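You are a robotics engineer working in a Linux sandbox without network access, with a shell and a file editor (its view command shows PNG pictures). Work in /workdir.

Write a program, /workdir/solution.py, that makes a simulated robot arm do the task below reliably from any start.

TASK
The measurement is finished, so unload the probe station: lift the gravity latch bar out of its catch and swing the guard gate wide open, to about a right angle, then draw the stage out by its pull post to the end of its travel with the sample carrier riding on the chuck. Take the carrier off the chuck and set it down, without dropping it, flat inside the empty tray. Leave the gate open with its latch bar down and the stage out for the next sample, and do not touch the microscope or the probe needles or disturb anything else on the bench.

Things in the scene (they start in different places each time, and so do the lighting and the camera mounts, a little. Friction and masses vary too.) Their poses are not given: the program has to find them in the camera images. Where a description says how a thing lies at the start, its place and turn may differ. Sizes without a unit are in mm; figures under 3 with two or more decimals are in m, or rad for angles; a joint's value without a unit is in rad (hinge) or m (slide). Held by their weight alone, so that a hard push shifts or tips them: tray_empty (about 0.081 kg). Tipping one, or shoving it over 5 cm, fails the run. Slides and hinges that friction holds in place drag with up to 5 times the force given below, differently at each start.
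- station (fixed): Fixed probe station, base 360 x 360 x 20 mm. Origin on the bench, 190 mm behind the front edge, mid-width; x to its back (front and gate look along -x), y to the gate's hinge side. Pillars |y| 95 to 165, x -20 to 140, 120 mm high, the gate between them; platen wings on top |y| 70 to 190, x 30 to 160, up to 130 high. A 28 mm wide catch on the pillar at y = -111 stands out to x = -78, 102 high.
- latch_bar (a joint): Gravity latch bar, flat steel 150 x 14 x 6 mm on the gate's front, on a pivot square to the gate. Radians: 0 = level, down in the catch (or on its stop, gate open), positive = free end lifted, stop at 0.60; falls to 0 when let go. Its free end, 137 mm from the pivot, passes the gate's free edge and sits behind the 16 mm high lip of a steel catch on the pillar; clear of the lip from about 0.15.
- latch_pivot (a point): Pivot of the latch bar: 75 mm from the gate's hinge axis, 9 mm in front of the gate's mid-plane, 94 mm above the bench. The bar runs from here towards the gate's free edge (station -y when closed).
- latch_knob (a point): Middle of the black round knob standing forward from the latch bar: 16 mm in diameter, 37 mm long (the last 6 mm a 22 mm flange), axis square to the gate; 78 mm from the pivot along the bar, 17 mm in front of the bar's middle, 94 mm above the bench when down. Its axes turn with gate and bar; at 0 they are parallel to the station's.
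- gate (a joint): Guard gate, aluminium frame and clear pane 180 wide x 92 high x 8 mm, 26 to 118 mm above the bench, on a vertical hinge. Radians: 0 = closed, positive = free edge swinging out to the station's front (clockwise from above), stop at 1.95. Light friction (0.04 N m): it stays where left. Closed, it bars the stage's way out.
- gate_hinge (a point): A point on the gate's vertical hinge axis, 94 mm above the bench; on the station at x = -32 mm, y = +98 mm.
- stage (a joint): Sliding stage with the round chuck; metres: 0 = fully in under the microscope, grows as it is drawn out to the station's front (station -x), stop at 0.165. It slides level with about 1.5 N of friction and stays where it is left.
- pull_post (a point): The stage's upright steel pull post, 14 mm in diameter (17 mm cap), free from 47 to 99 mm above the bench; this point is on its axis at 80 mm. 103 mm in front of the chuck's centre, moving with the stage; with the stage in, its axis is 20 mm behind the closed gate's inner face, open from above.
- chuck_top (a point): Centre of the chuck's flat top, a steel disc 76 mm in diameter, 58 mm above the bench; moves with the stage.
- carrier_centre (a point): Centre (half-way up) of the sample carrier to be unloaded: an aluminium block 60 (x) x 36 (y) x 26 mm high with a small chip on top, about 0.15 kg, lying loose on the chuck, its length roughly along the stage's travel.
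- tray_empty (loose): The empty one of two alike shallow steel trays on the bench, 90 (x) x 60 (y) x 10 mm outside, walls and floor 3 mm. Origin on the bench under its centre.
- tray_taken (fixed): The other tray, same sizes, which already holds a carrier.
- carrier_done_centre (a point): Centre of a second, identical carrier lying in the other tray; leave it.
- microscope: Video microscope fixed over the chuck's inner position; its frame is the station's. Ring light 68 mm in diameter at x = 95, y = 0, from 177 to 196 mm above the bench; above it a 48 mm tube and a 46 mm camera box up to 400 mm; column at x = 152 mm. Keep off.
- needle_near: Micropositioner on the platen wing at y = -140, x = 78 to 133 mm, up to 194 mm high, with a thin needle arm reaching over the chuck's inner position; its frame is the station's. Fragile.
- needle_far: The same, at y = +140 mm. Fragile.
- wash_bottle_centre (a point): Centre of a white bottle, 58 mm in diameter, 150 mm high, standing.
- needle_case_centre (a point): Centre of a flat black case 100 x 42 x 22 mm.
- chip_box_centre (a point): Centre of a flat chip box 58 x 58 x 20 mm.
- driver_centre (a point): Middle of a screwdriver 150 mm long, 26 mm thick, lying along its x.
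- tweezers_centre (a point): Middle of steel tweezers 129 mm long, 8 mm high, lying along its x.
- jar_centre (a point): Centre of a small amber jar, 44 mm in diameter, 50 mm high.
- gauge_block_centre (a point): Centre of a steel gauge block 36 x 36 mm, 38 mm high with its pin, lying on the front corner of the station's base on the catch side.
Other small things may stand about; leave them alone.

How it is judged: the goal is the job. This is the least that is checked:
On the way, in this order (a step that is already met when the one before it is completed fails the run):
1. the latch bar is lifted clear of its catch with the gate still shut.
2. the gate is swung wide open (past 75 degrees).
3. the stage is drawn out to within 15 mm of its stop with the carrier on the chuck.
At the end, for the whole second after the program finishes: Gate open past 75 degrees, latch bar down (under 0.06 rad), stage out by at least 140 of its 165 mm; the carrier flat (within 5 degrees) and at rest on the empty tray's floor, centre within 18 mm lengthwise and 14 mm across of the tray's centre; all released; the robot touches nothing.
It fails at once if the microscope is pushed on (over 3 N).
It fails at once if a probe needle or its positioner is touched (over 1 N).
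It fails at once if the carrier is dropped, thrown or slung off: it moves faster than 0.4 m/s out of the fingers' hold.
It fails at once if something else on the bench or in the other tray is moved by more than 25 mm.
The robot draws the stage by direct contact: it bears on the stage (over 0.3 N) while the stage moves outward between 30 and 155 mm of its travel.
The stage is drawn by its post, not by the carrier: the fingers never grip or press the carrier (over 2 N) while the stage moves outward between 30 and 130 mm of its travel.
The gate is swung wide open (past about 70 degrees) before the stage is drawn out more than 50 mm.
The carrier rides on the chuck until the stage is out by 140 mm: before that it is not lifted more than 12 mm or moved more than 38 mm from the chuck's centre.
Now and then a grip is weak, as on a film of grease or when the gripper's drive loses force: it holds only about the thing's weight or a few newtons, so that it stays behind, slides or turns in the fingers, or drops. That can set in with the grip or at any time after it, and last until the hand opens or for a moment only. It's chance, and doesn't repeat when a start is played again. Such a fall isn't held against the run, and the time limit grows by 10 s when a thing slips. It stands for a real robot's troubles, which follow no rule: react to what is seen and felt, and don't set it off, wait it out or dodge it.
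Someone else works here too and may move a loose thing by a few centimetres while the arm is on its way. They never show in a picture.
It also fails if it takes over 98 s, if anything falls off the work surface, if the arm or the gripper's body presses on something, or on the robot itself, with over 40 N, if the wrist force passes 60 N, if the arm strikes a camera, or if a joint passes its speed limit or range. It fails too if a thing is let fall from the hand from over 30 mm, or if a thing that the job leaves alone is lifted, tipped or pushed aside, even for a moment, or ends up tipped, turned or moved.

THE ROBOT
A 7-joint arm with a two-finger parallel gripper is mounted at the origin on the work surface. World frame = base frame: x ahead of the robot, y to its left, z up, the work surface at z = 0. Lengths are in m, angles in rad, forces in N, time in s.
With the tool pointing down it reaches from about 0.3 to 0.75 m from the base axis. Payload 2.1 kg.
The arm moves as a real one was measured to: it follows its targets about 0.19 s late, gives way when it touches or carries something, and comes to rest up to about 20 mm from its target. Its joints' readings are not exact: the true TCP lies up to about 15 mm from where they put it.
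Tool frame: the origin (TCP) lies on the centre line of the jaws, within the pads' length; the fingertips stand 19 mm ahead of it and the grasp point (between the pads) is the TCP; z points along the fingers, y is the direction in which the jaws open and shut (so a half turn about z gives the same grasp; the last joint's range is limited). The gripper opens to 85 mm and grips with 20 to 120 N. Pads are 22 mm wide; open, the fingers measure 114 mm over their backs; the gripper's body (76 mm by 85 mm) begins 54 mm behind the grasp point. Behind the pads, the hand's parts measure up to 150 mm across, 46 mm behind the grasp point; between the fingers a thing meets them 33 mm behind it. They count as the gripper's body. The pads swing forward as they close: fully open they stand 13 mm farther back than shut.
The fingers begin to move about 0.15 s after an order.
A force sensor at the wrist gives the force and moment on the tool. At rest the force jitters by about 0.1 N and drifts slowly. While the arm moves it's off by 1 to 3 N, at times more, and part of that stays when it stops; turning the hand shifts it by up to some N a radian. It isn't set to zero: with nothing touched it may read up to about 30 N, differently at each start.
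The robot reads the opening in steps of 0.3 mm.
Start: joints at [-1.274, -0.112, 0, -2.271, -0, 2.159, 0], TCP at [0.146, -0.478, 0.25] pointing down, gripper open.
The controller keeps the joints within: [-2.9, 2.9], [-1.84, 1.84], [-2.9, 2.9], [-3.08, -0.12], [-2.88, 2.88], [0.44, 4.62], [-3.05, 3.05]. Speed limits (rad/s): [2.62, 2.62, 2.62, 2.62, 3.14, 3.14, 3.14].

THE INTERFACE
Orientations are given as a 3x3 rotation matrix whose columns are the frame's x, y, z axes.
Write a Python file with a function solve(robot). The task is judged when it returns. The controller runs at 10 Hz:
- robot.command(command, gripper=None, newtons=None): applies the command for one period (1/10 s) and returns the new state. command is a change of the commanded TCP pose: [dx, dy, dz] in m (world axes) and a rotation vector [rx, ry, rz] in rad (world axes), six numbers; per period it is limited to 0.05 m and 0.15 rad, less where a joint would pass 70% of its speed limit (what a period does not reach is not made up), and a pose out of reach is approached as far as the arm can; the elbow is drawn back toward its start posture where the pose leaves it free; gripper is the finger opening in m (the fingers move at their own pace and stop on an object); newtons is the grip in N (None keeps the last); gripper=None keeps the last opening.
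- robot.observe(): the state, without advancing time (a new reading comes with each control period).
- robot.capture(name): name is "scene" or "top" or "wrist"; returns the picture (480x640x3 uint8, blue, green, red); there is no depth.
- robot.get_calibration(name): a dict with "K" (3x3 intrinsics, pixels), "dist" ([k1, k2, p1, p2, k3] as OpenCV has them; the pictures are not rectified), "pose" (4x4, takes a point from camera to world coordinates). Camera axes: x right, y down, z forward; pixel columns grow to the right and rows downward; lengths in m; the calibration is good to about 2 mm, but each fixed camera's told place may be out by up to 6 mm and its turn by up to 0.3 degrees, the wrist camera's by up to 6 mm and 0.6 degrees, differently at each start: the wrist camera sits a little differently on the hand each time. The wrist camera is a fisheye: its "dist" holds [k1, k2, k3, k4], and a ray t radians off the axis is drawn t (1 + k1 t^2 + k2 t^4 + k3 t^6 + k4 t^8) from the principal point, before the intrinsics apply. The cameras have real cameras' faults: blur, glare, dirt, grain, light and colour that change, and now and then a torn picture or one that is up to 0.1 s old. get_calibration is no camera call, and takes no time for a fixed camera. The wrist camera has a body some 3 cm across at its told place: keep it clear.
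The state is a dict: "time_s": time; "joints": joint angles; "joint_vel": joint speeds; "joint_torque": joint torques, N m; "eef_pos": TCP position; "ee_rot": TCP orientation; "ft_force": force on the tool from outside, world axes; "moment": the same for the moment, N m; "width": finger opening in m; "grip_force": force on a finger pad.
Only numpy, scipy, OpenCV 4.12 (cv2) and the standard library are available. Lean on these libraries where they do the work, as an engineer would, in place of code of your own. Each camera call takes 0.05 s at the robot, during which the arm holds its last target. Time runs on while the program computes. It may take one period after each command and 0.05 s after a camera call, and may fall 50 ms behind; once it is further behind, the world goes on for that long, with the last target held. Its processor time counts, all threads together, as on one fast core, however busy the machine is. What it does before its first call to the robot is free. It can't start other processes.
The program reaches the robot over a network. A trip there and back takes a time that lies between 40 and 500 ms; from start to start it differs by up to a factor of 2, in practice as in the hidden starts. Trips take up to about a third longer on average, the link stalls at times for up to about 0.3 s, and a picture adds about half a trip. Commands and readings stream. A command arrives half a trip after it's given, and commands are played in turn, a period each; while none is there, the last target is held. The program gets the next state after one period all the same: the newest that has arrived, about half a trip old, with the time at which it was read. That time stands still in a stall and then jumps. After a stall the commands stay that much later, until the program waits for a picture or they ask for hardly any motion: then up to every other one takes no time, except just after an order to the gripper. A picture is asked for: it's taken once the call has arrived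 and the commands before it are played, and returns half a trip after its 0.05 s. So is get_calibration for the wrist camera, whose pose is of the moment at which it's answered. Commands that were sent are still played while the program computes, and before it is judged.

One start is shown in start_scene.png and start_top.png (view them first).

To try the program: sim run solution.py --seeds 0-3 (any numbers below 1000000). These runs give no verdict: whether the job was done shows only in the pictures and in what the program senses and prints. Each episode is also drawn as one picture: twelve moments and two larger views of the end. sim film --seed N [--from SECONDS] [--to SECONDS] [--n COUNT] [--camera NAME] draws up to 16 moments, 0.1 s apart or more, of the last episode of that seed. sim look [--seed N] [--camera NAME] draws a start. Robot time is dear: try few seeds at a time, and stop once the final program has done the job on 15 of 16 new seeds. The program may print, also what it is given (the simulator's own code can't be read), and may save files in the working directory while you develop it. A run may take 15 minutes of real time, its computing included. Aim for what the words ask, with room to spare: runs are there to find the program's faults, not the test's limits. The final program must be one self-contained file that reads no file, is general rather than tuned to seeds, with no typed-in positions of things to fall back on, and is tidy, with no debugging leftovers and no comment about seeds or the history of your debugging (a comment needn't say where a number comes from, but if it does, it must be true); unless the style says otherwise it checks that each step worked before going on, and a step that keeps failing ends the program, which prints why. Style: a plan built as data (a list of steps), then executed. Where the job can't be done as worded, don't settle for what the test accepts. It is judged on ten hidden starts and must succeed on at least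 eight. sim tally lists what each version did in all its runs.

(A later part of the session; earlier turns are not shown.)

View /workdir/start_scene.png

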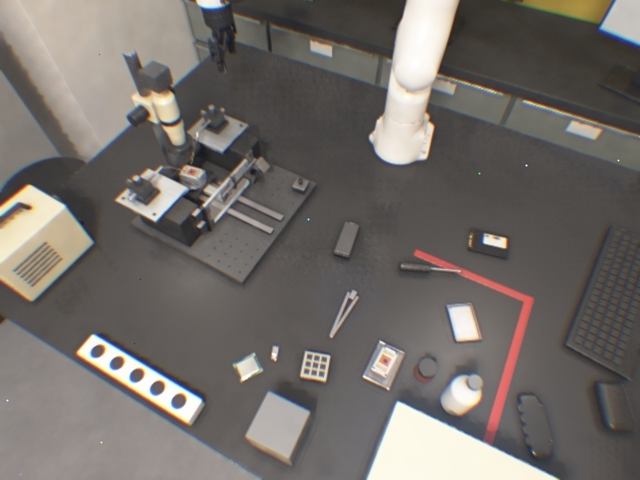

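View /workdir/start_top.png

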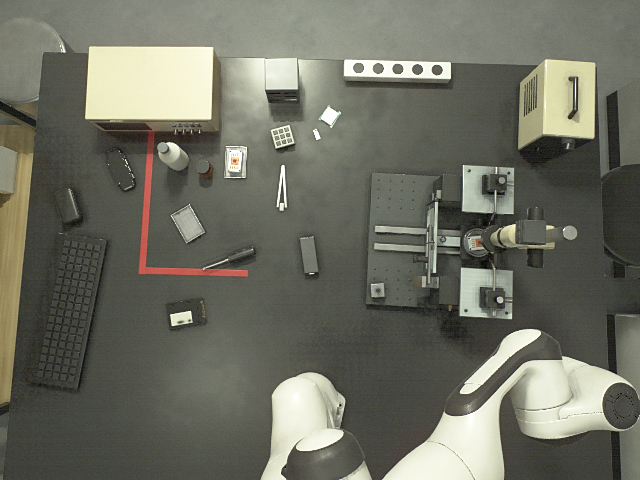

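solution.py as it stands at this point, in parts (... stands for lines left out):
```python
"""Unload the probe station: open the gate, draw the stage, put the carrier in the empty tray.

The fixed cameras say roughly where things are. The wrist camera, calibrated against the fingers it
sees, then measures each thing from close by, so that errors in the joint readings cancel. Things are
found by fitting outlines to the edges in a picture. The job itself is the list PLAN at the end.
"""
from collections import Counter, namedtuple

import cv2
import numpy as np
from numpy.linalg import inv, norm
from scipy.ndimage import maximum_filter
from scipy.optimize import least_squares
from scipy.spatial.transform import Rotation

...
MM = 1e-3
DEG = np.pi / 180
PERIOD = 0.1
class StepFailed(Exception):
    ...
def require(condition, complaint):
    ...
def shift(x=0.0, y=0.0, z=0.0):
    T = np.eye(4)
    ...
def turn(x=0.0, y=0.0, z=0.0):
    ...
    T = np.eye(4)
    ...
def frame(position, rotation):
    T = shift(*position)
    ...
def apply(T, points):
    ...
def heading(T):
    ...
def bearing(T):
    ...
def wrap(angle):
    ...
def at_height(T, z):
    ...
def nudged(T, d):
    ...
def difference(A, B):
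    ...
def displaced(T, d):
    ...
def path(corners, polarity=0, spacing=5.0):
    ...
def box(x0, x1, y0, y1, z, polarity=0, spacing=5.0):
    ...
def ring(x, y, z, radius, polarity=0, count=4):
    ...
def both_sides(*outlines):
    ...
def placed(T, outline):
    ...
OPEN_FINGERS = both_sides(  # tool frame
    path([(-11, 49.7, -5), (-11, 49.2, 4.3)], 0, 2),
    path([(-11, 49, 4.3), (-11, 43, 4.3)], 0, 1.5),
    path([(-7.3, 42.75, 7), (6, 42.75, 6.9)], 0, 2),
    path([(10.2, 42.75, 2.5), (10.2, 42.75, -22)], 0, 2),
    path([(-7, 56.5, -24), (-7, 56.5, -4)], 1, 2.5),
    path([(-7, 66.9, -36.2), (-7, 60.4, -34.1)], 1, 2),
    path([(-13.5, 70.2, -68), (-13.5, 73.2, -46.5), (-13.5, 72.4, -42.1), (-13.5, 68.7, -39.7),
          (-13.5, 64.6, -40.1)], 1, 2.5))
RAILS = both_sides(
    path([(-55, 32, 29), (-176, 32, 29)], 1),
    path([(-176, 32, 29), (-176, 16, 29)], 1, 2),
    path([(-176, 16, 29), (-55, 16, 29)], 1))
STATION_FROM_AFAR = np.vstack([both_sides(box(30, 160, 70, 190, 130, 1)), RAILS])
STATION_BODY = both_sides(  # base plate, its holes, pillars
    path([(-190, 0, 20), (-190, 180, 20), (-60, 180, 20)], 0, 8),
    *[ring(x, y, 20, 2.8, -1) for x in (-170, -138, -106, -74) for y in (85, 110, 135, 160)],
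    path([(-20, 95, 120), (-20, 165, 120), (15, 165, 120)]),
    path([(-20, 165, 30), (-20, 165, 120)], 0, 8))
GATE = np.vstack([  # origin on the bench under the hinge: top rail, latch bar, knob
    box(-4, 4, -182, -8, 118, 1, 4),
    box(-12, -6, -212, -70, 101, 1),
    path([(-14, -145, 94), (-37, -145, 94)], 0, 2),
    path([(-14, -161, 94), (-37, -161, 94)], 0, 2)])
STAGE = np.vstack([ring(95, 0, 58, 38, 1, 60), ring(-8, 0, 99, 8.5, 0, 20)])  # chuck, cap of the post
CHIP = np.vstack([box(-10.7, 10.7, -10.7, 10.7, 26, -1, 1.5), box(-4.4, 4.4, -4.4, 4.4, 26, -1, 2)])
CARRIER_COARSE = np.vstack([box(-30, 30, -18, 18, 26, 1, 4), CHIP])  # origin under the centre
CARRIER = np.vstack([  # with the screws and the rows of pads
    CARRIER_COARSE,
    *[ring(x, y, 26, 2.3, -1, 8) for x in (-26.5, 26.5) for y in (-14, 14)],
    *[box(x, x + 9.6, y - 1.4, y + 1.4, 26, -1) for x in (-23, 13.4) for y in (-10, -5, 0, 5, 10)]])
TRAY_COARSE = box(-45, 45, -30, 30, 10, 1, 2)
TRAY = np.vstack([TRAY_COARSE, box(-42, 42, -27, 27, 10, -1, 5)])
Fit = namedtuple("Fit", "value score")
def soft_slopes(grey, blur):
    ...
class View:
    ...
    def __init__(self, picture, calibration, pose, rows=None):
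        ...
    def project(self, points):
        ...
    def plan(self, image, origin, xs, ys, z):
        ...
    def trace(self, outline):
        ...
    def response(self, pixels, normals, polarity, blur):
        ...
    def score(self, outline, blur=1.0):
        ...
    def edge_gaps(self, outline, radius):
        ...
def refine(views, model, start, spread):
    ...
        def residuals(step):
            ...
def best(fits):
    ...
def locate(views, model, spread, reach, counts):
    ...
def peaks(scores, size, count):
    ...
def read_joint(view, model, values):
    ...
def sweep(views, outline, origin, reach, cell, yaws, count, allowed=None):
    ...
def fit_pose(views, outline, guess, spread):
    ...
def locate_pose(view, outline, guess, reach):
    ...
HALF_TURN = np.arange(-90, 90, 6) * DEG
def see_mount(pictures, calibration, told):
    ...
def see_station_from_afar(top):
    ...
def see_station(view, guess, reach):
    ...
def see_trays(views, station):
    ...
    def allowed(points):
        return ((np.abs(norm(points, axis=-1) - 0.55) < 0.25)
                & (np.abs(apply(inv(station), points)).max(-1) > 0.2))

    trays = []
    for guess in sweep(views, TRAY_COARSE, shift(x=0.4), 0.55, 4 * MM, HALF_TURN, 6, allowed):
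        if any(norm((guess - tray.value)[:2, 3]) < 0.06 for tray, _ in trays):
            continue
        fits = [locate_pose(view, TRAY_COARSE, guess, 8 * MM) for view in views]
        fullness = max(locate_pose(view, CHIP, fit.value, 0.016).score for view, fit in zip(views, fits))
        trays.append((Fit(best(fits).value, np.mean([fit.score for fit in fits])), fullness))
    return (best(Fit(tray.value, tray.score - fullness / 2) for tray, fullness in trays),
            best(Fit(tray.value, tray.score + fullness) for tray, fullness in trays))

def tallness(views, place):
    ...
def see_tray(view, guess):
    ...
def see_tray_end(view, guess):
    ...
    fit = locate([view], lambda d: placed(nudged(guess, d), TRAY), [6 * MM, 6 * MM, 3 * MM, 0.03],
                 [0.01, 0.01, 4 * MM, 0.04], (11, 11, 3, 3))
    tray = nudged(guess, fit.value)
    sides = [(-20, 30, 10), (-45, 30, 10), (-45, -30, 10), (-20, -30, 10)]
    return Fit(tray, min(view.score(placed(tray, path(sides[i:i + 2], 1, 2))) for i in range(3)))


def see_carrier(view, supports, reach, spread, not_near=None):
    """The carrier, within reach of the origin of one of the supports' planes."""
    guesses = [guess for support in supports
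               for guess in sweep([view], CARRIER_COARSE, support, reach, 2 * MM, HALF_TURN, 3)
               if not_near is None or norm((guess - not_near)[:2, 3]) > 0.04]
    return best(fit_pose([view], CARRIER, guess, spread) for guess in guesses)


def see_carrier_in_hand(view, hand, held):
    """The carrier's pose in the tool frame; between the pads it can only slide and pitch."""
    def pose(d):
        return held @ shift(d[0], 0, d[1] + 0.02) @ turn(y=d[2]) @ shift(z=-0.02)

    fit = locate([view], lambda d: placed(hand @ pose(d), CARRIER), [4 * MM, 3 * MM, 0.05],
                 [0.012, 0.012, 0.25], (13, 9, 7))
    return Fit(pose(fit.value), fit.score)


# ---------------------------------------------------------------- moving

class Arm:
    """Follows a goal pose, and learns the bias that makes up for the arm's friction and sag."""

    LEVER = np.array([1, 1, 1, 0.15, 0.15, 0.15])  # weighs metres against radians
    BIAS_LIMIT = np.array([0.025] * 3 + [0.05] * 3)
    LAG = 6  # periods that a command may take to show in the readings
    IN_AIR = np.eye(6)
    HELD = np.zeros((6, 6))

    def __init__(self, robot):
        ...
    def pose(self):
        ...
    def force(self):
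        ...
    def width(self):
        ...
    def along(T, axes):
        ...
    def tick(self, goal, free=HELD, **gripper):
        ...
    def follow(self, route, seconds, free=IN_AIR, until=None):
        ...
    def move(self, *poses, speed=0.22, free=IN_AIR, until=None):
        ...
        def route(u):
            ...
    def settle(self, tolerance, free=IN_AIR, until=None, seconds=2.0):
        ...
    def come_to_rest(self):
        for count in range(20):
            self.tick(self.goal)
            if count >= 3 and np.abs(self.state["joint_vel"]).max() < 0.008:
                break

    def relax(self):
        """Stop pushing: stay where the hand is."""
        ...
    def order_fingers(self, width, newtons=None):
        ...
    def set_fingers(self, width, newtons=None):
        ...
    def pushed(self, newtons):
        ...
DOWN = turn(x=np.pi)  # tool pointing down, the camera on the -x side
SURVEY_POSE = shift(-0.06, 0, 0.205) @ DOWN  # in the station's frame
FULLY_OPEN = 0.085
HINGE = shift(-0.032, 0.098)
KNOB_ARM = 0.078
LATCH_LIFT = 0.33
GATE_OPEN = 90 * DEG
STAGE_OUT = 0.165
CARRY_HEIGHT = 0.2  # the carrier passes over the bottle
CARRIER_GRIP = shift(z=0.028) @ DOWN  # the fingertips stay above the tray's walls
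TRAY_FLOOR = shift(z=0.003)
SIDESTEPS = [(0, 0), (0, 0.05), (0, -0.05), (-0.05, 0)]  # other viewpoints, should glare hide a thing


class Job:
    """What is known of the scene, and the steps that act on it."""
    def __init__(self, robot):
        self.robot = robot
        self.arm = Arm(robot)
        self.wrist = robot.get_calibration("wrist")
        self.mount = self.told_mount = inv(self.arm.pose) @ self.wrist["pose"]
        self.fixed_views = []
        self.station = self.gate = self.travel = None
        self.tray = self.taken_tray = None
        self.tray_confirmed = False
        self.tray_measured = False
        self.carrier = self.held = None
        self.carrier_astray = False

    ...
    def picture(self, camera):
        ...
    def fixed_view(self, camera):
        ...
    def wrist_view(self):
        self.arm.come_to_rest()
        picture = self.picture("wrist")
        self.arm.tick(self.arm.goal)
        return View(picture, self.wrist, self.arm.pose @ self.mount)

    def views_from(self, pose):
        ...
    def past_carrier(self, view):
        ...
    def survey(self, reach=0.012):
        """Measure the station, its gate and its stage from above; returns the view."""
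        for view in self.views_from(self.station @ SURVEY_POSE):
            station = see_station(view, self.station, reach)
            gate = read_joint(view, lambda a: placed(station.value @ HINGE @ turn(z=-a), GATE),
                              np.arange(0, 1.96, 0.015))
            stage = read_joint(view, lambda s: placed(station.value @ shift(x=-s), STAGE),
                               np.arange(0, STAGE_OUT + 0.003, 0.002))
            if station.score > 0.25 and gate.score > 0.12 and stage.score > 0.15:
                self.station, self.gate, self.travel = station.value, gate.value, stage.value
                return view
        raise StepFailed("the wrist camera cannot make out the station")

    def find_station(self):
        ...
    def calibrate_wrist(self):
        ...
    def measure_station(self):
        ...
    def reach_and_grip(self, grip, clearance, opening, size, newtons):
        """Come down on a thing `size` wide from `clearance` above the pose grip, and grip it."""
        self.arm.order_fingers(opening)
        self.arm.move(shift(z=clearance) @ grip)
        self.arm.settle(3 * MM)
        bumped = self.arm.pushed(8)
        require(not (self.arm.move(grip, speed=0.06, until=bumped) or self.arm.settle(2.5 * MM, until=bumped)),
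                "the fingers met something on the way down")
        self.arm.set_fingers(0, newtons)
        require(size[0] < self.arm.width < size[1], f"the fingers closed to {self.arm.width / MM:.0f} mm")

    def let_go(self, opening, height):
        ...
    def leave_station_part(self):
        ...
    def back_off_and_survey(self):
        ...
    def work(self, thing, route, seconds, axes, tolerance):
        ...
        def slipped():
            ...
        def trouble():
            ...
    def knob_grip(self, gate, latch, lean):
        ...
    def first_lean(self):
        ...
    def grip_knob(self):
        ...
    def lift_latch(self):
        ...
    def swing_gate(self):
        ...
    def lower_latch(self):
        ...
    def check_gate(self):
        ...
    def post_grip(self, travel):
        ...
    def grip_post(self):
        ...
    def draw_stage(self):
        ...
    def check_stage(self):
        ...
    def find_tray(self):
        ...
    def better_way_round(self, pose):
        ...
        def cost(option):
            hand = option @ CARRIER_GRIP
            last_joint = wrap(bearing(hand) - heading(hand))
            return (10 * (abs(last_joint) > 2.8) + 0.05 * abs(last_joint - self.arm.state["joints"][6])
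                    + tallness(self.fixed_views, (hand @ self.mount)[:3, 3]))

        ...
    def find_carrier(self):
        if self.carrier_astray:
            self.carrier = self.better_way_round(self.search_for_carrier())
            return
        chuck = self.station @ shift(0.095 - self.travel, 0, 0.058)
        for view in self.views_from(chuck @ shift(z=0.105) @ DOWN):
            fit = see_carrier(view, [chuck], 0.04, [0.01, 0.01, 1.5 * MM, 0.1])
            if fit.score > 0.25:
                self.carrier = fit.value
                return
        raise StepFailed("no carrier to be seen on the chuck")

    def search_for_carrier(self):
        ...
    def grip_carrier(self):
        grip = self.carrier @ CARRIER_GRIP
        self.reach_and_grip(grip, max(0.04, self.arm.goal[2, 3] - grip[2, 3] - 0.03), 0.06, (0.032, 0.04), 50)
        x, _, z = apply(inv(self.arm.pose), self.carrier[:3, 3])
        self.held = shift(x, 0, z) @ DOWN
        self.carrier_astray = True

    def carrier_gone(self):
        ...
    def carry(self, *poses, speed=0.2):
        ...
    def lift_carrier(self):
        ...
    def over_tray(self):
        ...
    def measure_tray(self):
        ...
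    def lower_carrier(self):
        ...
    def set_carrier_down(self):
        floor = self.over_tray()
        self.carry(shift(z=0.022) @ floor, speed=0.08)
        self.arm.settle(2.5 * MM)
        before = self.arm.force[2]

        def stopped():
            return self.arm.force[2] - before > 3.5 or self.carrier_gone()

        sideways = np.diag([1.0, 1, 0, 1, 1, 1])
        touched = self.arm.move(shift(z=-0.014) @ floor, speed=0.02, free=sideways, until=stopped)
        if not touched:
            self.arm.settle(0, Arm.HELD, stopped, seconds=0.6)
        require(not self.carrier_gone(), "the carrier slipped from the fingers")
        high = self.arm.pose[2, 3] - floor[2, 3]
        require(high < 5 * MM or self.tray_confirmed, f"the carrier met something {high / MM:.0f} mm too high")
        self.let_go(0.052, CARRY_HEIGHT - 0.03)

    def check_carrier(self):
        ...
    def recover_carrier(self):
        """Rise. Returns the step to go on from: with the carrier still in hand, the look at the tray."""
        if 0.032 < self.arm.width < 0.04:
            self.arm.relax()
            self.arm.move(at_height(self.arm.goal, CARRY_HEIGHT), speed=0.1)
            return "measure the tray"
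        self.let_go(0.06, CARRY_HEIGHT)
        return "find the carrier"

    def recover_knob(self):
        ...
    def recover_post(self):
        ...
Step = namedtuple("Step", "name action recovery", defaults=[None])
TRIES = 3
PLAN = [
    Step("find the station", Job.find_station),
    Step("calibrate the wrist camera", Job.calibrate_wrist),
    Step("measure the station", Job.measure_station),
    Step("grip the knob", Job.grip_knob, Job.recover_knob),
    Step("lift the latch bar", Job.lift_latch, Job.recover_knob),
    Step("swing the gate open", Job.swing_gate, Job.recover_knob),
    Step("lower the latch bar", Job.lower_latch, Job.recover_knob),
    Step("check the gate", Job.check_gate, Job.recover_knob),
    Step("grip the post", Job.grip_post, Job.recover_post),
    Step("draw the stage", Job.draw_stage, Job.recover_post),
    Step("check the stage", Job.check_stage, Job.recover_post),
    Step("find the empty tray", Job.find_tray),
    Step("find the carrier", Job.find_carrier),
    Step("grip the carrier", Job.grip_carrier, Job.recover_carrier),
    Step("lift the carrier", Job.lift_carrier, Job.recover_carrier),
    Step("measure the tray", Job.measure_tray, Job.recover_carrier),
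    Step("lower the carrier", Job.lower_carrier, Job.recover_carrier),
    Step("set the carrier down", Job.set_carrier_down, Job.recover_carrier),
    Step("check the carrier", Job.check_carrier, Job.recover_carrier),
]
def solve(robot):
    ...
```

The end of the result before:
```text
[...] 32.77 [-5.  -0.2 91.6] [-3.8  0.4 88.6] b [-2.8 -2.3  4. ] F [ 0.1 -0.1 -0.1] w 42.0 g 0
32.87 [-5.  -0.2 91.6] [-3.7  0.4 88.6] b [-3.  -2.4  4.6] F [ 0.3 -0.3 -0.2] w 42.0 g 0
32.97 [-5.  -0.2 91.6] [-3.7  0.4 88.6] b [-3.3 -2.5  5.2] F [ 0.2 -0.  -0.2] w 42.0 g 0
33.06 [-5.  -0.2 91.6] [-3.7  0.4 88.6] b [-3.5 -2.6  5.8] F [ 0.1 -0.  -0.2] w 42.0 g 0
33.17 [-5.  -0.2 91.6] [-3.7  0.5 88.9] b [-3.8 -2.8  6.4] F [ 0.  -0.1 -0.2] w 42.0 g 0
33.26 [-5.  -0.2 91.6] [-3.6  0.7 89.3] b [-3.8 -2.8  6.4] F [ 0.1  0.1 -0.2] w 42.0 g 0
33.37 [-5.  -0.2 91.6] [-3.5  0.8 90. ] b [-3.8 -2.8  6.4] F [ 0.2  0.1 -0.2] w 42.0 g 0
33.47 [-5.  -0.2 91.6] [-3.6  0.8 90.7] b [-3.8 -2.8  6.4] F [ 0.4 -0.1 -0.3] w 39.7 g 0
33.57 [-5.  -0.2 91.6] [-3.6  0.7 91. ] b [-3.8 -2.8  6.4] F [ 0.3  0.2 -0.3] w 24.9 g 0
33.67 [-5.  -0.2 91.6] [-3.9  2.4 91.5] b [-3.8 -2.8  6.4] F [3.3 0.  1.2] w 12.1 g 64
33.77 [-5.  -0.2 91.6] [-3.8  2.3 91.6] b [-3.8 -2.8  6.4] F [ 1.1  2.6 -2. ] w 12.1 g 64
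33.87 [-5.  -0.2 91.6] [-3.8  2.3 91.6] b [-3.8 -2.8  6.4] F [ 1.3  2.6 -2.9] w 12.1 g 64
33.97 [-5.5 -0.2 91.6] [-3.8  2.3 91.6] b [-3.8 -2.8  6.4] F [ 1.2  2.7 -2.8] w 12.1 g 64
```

```bash
cd /workdir; cat > dev/p3.py <<'E'
s=open('solution.py').read()
def r(a,b):
    global s
    assert s.count(a)==1,(s.count(a),a);s=s.replace(a,b)
r('''        fullness = max(locate_pose(view, CHIP, fit.value, 0.016).score for view, fit in zip(views, fits))
        trays.append((Fit(best(fits).value, np.mean([fit.score for fit in fits])), fullness))
    return (best(Fit(tray.value, tray.score - fullness / 2) for tray, fullness in trays),
            best(Fit(tray.value, tray.score + fullness) for tray, fullness in trays))
''','''        chip = max(locate_pose(view, CHIP, fit.value, 0.016).score for view, fit in zip(views, fits))
        trays.append((Fit(best(fits).value, np.mean([fit.score for fit in fits])), chip))
    empty = best(Fit(tray.value, tray.score - 2 * max(0, chip - 0.45)) for tray, chip in trays)
    taken = best(Fit(tray.value, tray.score + chip) for tray, chip in trays if tray.value is not empty.value)
    return empty, taken
''')
r('''        for count in range(20):
            self.tick(self.goal)
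            if count >= 3 and np.abs(self.state["joint_vel"]).max() < 0.008:
                break
''','''        for count in range(20):
            time, pose = self.state["time_s"], self.pose
            self.tick(self.goal)
            elapsed = self.state["time_s"] - time
            if count >= 3 and norm(difference(pose, self.pose) * self.LEVER) < 4 * MM * elapsed:
                break
''')
r("0.15, 0.15, 0.15])  # weighs","0.1, 0.1, 0.1])  # weighs")
r('''        picture = self.picture("wrist")
        self.arm.tick(self.arm.goal)
        return View(picture, self.wrist, self.arm.pose @ self.mount)
''','''        before = self.arm.pose
        picture = self.picture("wrist")
        self.arm.tick(self.arm.goal)
        hand = displaced(before, difference(before, self.arm.pose) / 2)
        return View(picture, self.wrist, hand @ self.mount)
''')
r('''        self.arm.settle(3 * MM)
        bumped''','''        self.arm.settle(4 * MM)
        bumped''')
r("self.arm.settle(2.5 * MM, until=bumped)","self.arm.settle(3 * MM, until=bumped)")
r("        self.arm.settle(2.5 * MM)\n","        self.arm.settle(3 * MM)\n")
r('''stage from above; returns the view."""''','''stage from above."""''')
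r('''stage.value
                return view
''','''stage.value
                self.survey_view = view
                return
''')
r("self.station = self.gate = self.travel = None","self.station = self.gate = self.travel = self.survey_view = None")
r('''        for view in self.views_from(chuck @ shift(z=0.105) @ DOWN):
            fit = see_carrier(view, [chuck], 0.04, [0.01, 0.01, 1.5 * MM, 0.1])
            if fit.score > 0.25:
''','''        at_hand, self.survey_view = [self.survey_view] if self.survey_view else [], None
        for view in chain(at_hand, self.views_from(chuck @ shift(z=0.105) @ DOWN)):
            fit = see_carrier(view, [chuck], 0.04, [0.01, 0.01, 1.5 * MM, 0.1])
            if fit.score > 0.33:
''')
r("import Counter, namedtuple\n","import Counter, namedtuple\nfrom itertools import chain\n")
r('''            return (10 * (abs(last_joint) > 2.8) + 0.05 * abs(last_joint - self.arm.state["joints"][6])
                    + tallness(self.fixed_views, (hand @ self.mount)[:3, 3]))
''','''            camera = (hand @ self.mount)[:3, 3]
            blocked = tallness(self.fixed_views, camera) if camera[2] < 0.18 else 0
            return 10 * (abs(last_joint) > 2.8) + 0.08 * abs(last_joint - self.arm.state["joints"][6]) + blocked
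''')
r("CARRY_HEIGHT = 0.2 ","CARRY_HEIGHT = 0.21 ")
r("shift(z=0.028) @ DOWN","shift(z=0.029) @ DOWN")
r("self.let_go(0.052, CARRY_HEIGHT - 0.03)","self.let_go(0.047, CARRY_HEIGHT - 0.02)")
r('''        self.reach_and_grip(grip, max(0.04, self.arm.goal[2, 3] - grip[2, 3] - 0.03), 0.06, (0.032, 0.04), 50)
''','''        if self.carrier_astray:
            self.arm.move(at_height(grip, self.arm.goal[2, 3]))
        self.reach_and_grip(grip, 0.045, 0.056, (0.032, 0.04), 50)
''')
r('''        if 0.032 < self.arm.width < 0.04:''','''        if 0.03 < self.arm.width < 0.04:''')
r("self.let_go(0.06, CARRY_HEIGHT)","self.let_go(0.056, CARRY_HEIGHT)")
open('solution.py','w').write(s)
E
python3 dev/p3.py
cat > dev/brief.sh <<'E'
cd /workdir; cat solution.py dev/wrap.py > dev/try.py; sim run dev/try.py --seeds $1 > dev/last.txt; cat dev/last.txt >> dev/all.txt
python3 - <<'P'
import re
for blk in re.split(r'(?m)^(?=seed \d+: )',open('/workdir/dev/last.txt').read()):
    L=blk.splitlines()
    if not L: continue
    if 'Could not' in blk or 'Done' not in blk or 'slip' in blk or 'weak' in blk: print(blk);continue
    print(L[0]);print(L[1].split('):')[-1])
    print('   scores',' '.join(re.sub(r'see_|_from|read_','',l.split()[0])[:9]+':'+'/'.join(re.findall(r's=([-\d.]+)',l)) for l in L if ' s=' in l))
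    print('   gate,stage',re.findall(r'read_joint ([-\d.]+)',blk),'F',max(map(float,re.findall(r'Fmax ([\d.]+)',blk))),'q7',max(map(float,re.findall(r'q7 ([\d.]+)',blk))),re.findall(r'log \d+',blk))
    print('  ',[l.strip() for l in L if 'see_tray ' in l][-1][:45],[l.strip() for l in L if 'see_carrier ' in l][-1][:48],[l.strip() for l in L if 'in_hand' in l][-1][12:45])
P
E
bash dev/brief.sh 5-11; bash dev/brief.sh 131-131
```

```text
seed 5: ran (63.81 s, 1.14 s of it while the program computed)
 {'wrist_N': 10.91, 'joint_speed': 0.37}
   scores station_a:0.90 mount:0.69 station:0.73 joint:0.71 joint:0.49 station:0.62 joint:0.64 joint:0.60 station:0.51 joint:0.65 joint:0.76 trays:0.88/1.66 carrier:0.83 carrier_i:0.64 tray:0.82 tray_end:0.92 tray:0.80 carrier:0.84
   gate,stage ['0.0142', '-0.0019', '1.6314', '0.0002', '1.6379', '0.1656'] F 7.2 q7 2.88 ['log 6']
   see_tray [576.8 266.    6. ] 22.7 s=0.80 0.07 see_carrier [581.5 266.    8.9] 22.5 s=0.84 0.07 in_hand [-5.1 -0.  26.3] -0.0 s=0
seed 6: ran (62.86 s, 1.23 s of it while the program computed)
 {'wrist_N': 10.12, 'joint_speed': 0.36}
   scores station_a:0.87 mount:0.67 station:0.67 joint:0.66 joint:0.66 station:0.57 joint:0.58 joint:0.61 station:0.46 joint:0.55 joint:0.56 trays:0.81/1.61 carrier:0.73 carrier_i:0.73 tray:0.77 tray_end:0.73 tray:0.68 carrier:0.67
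   gate,stage ['0.0121', '-0.0017', '1.6569', '-0.0009', '1.6567', '0.1658'] F 9.9 q7 2.79 ['log 7']
   see_tray [407.  317.7   4.9] 18.7 s=0.68 0.08 see_carrier [411.8 318.    8.8] 18.7 s=0.67 0.07 in_hand [-5.6 -0.  25.5] 0.0 s=0.
seed 7: ran (81.0 s, 1.27 s of it while the program computed)
  peaks (forces smoothed over 0.04 s; joint_speed as a share of its limit): {'wrist_N': 11.15, 'joint_speed': 0.34}
  printed:
         see_station_from_afar [ 517.5 -321.8   -0.6] -94.7 s=0.92 0.58s
      0.0 find the station: err [0. 0. 0.] w 85.5 g 0 Fmax 0.0 q7 0.00
         see_mount [ -84.1  -15.  -121.4] -89.9 s=0.60 0.07s
      4.3 calibrate the wrist camera: err [-38.4   7.1   7. ] w 85.5 g 0 Fmax 2.3 q7 1.18
         see_station [ 521.7 -335.4    6. ] -95.4 s=0.69 0.08s
         read_joint 0.0115 s=0.64 0.04s
         read_joint -0.0014 s=0.60 0.02s
      6.3 measure the station: err [-12.7   0.7   3.1] w 85.5 g 0 Fmax 0.7 q7 1.21
     11.3 grip the knob: err [-1.  -0.2 -1.6] w 19.8 g 26 Fmax 17.5 q7 1.21
     13.5 lift the latch bar: err [-2.8 -0.8 -3.6] w 19.8 g 26 Fmax 7.3 q7 1.26
     17.5 swing the gate open: err [-5.8  6.1 -0.3] w 19.8 g 26 Fmax 5.7 q7 2.70
     21.9 lower the latch bar: err [  4.5  -0.7 -28.8] w 42.0 g 0 Fmax 9.8 q7 2.75
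         see_station [ 521.4 -335.6    6.2] -95.5 s=0.60 0.06s
         read_joint 1.6605 s=0.53 0.03s
         read_joint -0.0014 s=0.63 0.02s
     26.0 check the gate: err [-3.6  4.4 -2.8] w 85.0 g 0 Fmax 1.5 q7 2.77
     31.8 grip the post: err [ 0.7 -1.2  0.5] w 12.4 g 64 Fmax 2.1 q7 1.40
     37.8 draw the stage: err [  2.6  -3.8 -14.1] w 42.0 g 0 Fmax 7.3 q7 1.71
         see_station [ 521.5 -335.5    6.4] -95.4 s=0.49 0.06s
         read_joint 1.6629 s=0.53 0.04s
         read_joint 0.1660 s=0.71 0.02s
     40.3 check the stage: err [-3.2  5.5  3.4] w 85.0 g 0 Fmax 1.8 q7 1.67
         see_trays [382.6 282.1   0. ] 4.6 s=0.81 | [5.792e+02 3.099e+02 1.000e-01] 46.1 s=1.65 0.95s
     40.3 find the empty tray: err [-3.2  5.5  3.4] w 85.0 g 0 Fmax 0.4 q7 1.20
         see_carrier [ 532.1 -261.5   64.1] -82.4 s=0.86 0.06s
     40.3 find the carrier: err [-3.2  5.5  3.4] w 85.0 g 0 Fmax 0.4 q7 1.20
     47.6 grip the carrier: err [ 5.5 -2.8 -1.9] w 34.9 g 50 Fmax 7.2 q7 1.20
     49.1 lift the carrier: err [  0.4   1.2 -25.6] w 34.9 g 50 Fmax 2.9 q7 0.97
         see_carrier_in_hand [-10.9  -0.   23.4] 0.0 s=0.44 0.05s
         see_tray [398.4 283.    3.2] 3.2 s=0.65 0.08s
     53.5 measure the tray: err [ 8.4  2.7 -4. ] w 34.9 g 50 Fmax 3.0 q7 0.98
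         see_tray_end [394.9 286.1   1.3] 3.3 s=0.87 0.03s
     56.3 lower the carrier: err [-1.6 -2.1  5.2] w 34.9 g 50 Fmax 2.8 q7 0.63
     59.0 set the carrier down: err [ 0.8  0.  11.4] w 34.9 g 51 Fmax 6.8 q7 0.64
    Could not set the carrier down: the carrier met something 7 mm too high.
         see_carrier_in_hand [-11.4  -0.   23.5] 0.0 s=0.45 0.05s
         see_tray [398.4 283.4   1.9] 3.2 s=0.62 0.07s
     63.2 measure the tray: err [-3.6 -0.2  4. ] w 34.9 g 50 Fmax 2.8 q7 0.59
         see_tray_end [395.  285.9   0.7] 2.9 s=0.89 0.04s
     65.7 lower the carrier: err [-2.7 -0.8  2.8] w 34.9 g 50 Fmax 2.9 q7 0.62
     68.4 set the carrier down: err [-0.  -0.1  9.9] w 34.9 g 51 Fmax 4.5 q7 0.63
    Could not set the carrier down: the carrier met something 8 mm too high.
         see_carrier_in_hand [-11.3  -0.   23.4] 0.0 s=0.46 0.04s
         see_tray [398.2 283.5   1.3] 3.2 s=0.65 0.07s
     72.3 measure the tray: err [-6.2  2.  -3.4] w 34.9 g 50 Fmax 2.1 q7 0.61
         see_tray_end [394.7 286.1   0.7] 3.3 s=0.88 0.03s
     74.8 lower the carrier: err [-3.8 -3.9  3.2] w 34.9 g 50 Fmax 2.9 q7 0.60
     77.4 set the carrier down: err [ 1.4  1.7 10.7] w 34.9 g 51 Fmax 6.2 q7 0.61
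    Could not set the carrier down: the carrier met something 8 mm too high.
    Giving up: 'set the carrier down' failed 3 times.
    log 8

seed 8: ran (62.73 s, 1.27 s of it while the program computed)
 {'wrist_N': 10.77, 'joint_speed': 0.32}; upsets: ['tray_empty was moved 16 mm at 50.0 s']
   scores station_a:0.94 mount:0.77 station:0.70 joint:0.65 joint:0.68 station:0.60 joint:0.60 joint:0.67 station:0.47 joint:0.62 joint:0.60 trays:0.91/1.67 carrier:0.81 carrier_i:0.77 tray:0.87 tray_end:0.92 tray:0.85 carrier:0.86
   gate,stage ['0.0124', '-0.0000', '1.6314', '-0.0003', '1.6311', '0.1662'] F 13.4 q7 2.45 ['log 5']
   see_tray [520.8 206.1   5.8] -6.1 s=0.85 0.07 see_carrier [523.3 205.1   8.2] -5.6 s=0.86 0.07 in_hand [-3.5  0.  28.1] -0.0 s=0
seed 9: ran (60.7 s, 1.29 s of it while the program computed)
 {'wrist_N': 9.24, 'joint_speed': 0.32}; upsets: ['tray_empty was moved 22 mm at 48.7 s']
   scores station_a:0.87 mount:0.59 station:0.68 joint:0.66 joint:0.62 station:0.62 joint:0.62 joint:0.73 station:0.51 joint:0.63 joint:0.61 trays:0.87/1.58 carrier:0.62 carrier_i:0.65 tray:0.85 tray_end:0.91 tray:0.79 carrier:0.78
   gate,stage ['0.0089', '-0.0003', '1.6194', '-0.0003', '1.6209', '0.1653'] F 9.0 q7 2.59 ['log 9']
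   see_tray [371.1 254.6   4.8] 19.0 s=0.79 0.07 see_carrier [376.3 255.    8.1] 18.8 s=0.78 0.07 in_hand [-5.2 -0.  26.2] 0.0 s=0.
seed 10: ran (65.79 s, 1.13 s of it while the program computed)
 {'wrist_N': 14.57, 'joint_speed': 0.34}
   scores station_a:0.94 mount:0.72 station:0.72 joint:0.74 joint:0.59 station:0.62 joint:0.60 joint:0.71 station:0.52 joint:0.59 joint:0.69 trays:0.90/1.65 carrier:0.77 carrier_i:0.71 tray:0.91 tray_end:0.92 tray:0.84 carrier:0.84
   gate,stage ['0.0129', '0.0002', '1.6378', '0.0003', '1.6348', '0.1658'] F 17.3 q7 2.78 ['log 10']
   see_tray [520.1 139.7   5.9] 29.1 s=0.84 0.07 see_carrier [524.5 138.7   8.9] 28.7 s=0.84 0.08 in_hand [-4.4  0.  27.6] -0.0 s=0
seed 11: ran (65.9 s, 1.22 s of it while the program computed)
 {'wrist_N': 9.75, 'joint_speed': 0.31}
   scores station_a:0.74 mount:0.81 station:0.72 joint:0.67 joint:0.58 station:0.63 joint:0.65 joint:0.53 station:0.48 joint:0.65 joint:0.77 trays:0.91/1.68 carrier:0.79 carrier_i:0.74 tray:0.86 tray_end:0.93 tray:0.80 carrier:0.66
   gate,stage ['0.0093', '-0.0002', '1.6551', '-0.0003', '1.6545', '0.1661'] F 9.8 q7 2.69 ['log 11']
   see_tray [451.   55.3   5.5] 17.8 s=0.80 0.07 see_carrier [452.   59.    8.2] 18.6 s=0.66 0.07 in_hand [-6.1 -0.  24.9] 0.0 s=0.
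seed 131: ran (62.55 s, 1.13 s of it while the program computed)
 {'wrist_N': 11.01, 'joint_speed': 0.42}
   scores station_a:0.89 mount:0.79 station:0.71 joint:0.61 joint:0.54 station:0.64 joint:0.54 joint:0.51 station:0.52 joint:0.55 joint:0.77 trays:0.88/1.62 carrier:0.83 carrier_i:0.65 tray:0.83 tray_end:0.92 tray:0.81 carrier:0.82
   gate,stage ['0.0075', '-0.0001', '1.6250', '0.0000', '1.6232', '0.1660'] F 18.0 q7 2.98 ['log 12']
   see_tray [454.  117.2   5.1] -29.6 s=0.81 0.0 see_carrier [457.1 114.4   8.4] -29.3 s=0.82 0.0 in_hand [-5.4 -0.  24.5] -0.0 s=0
```

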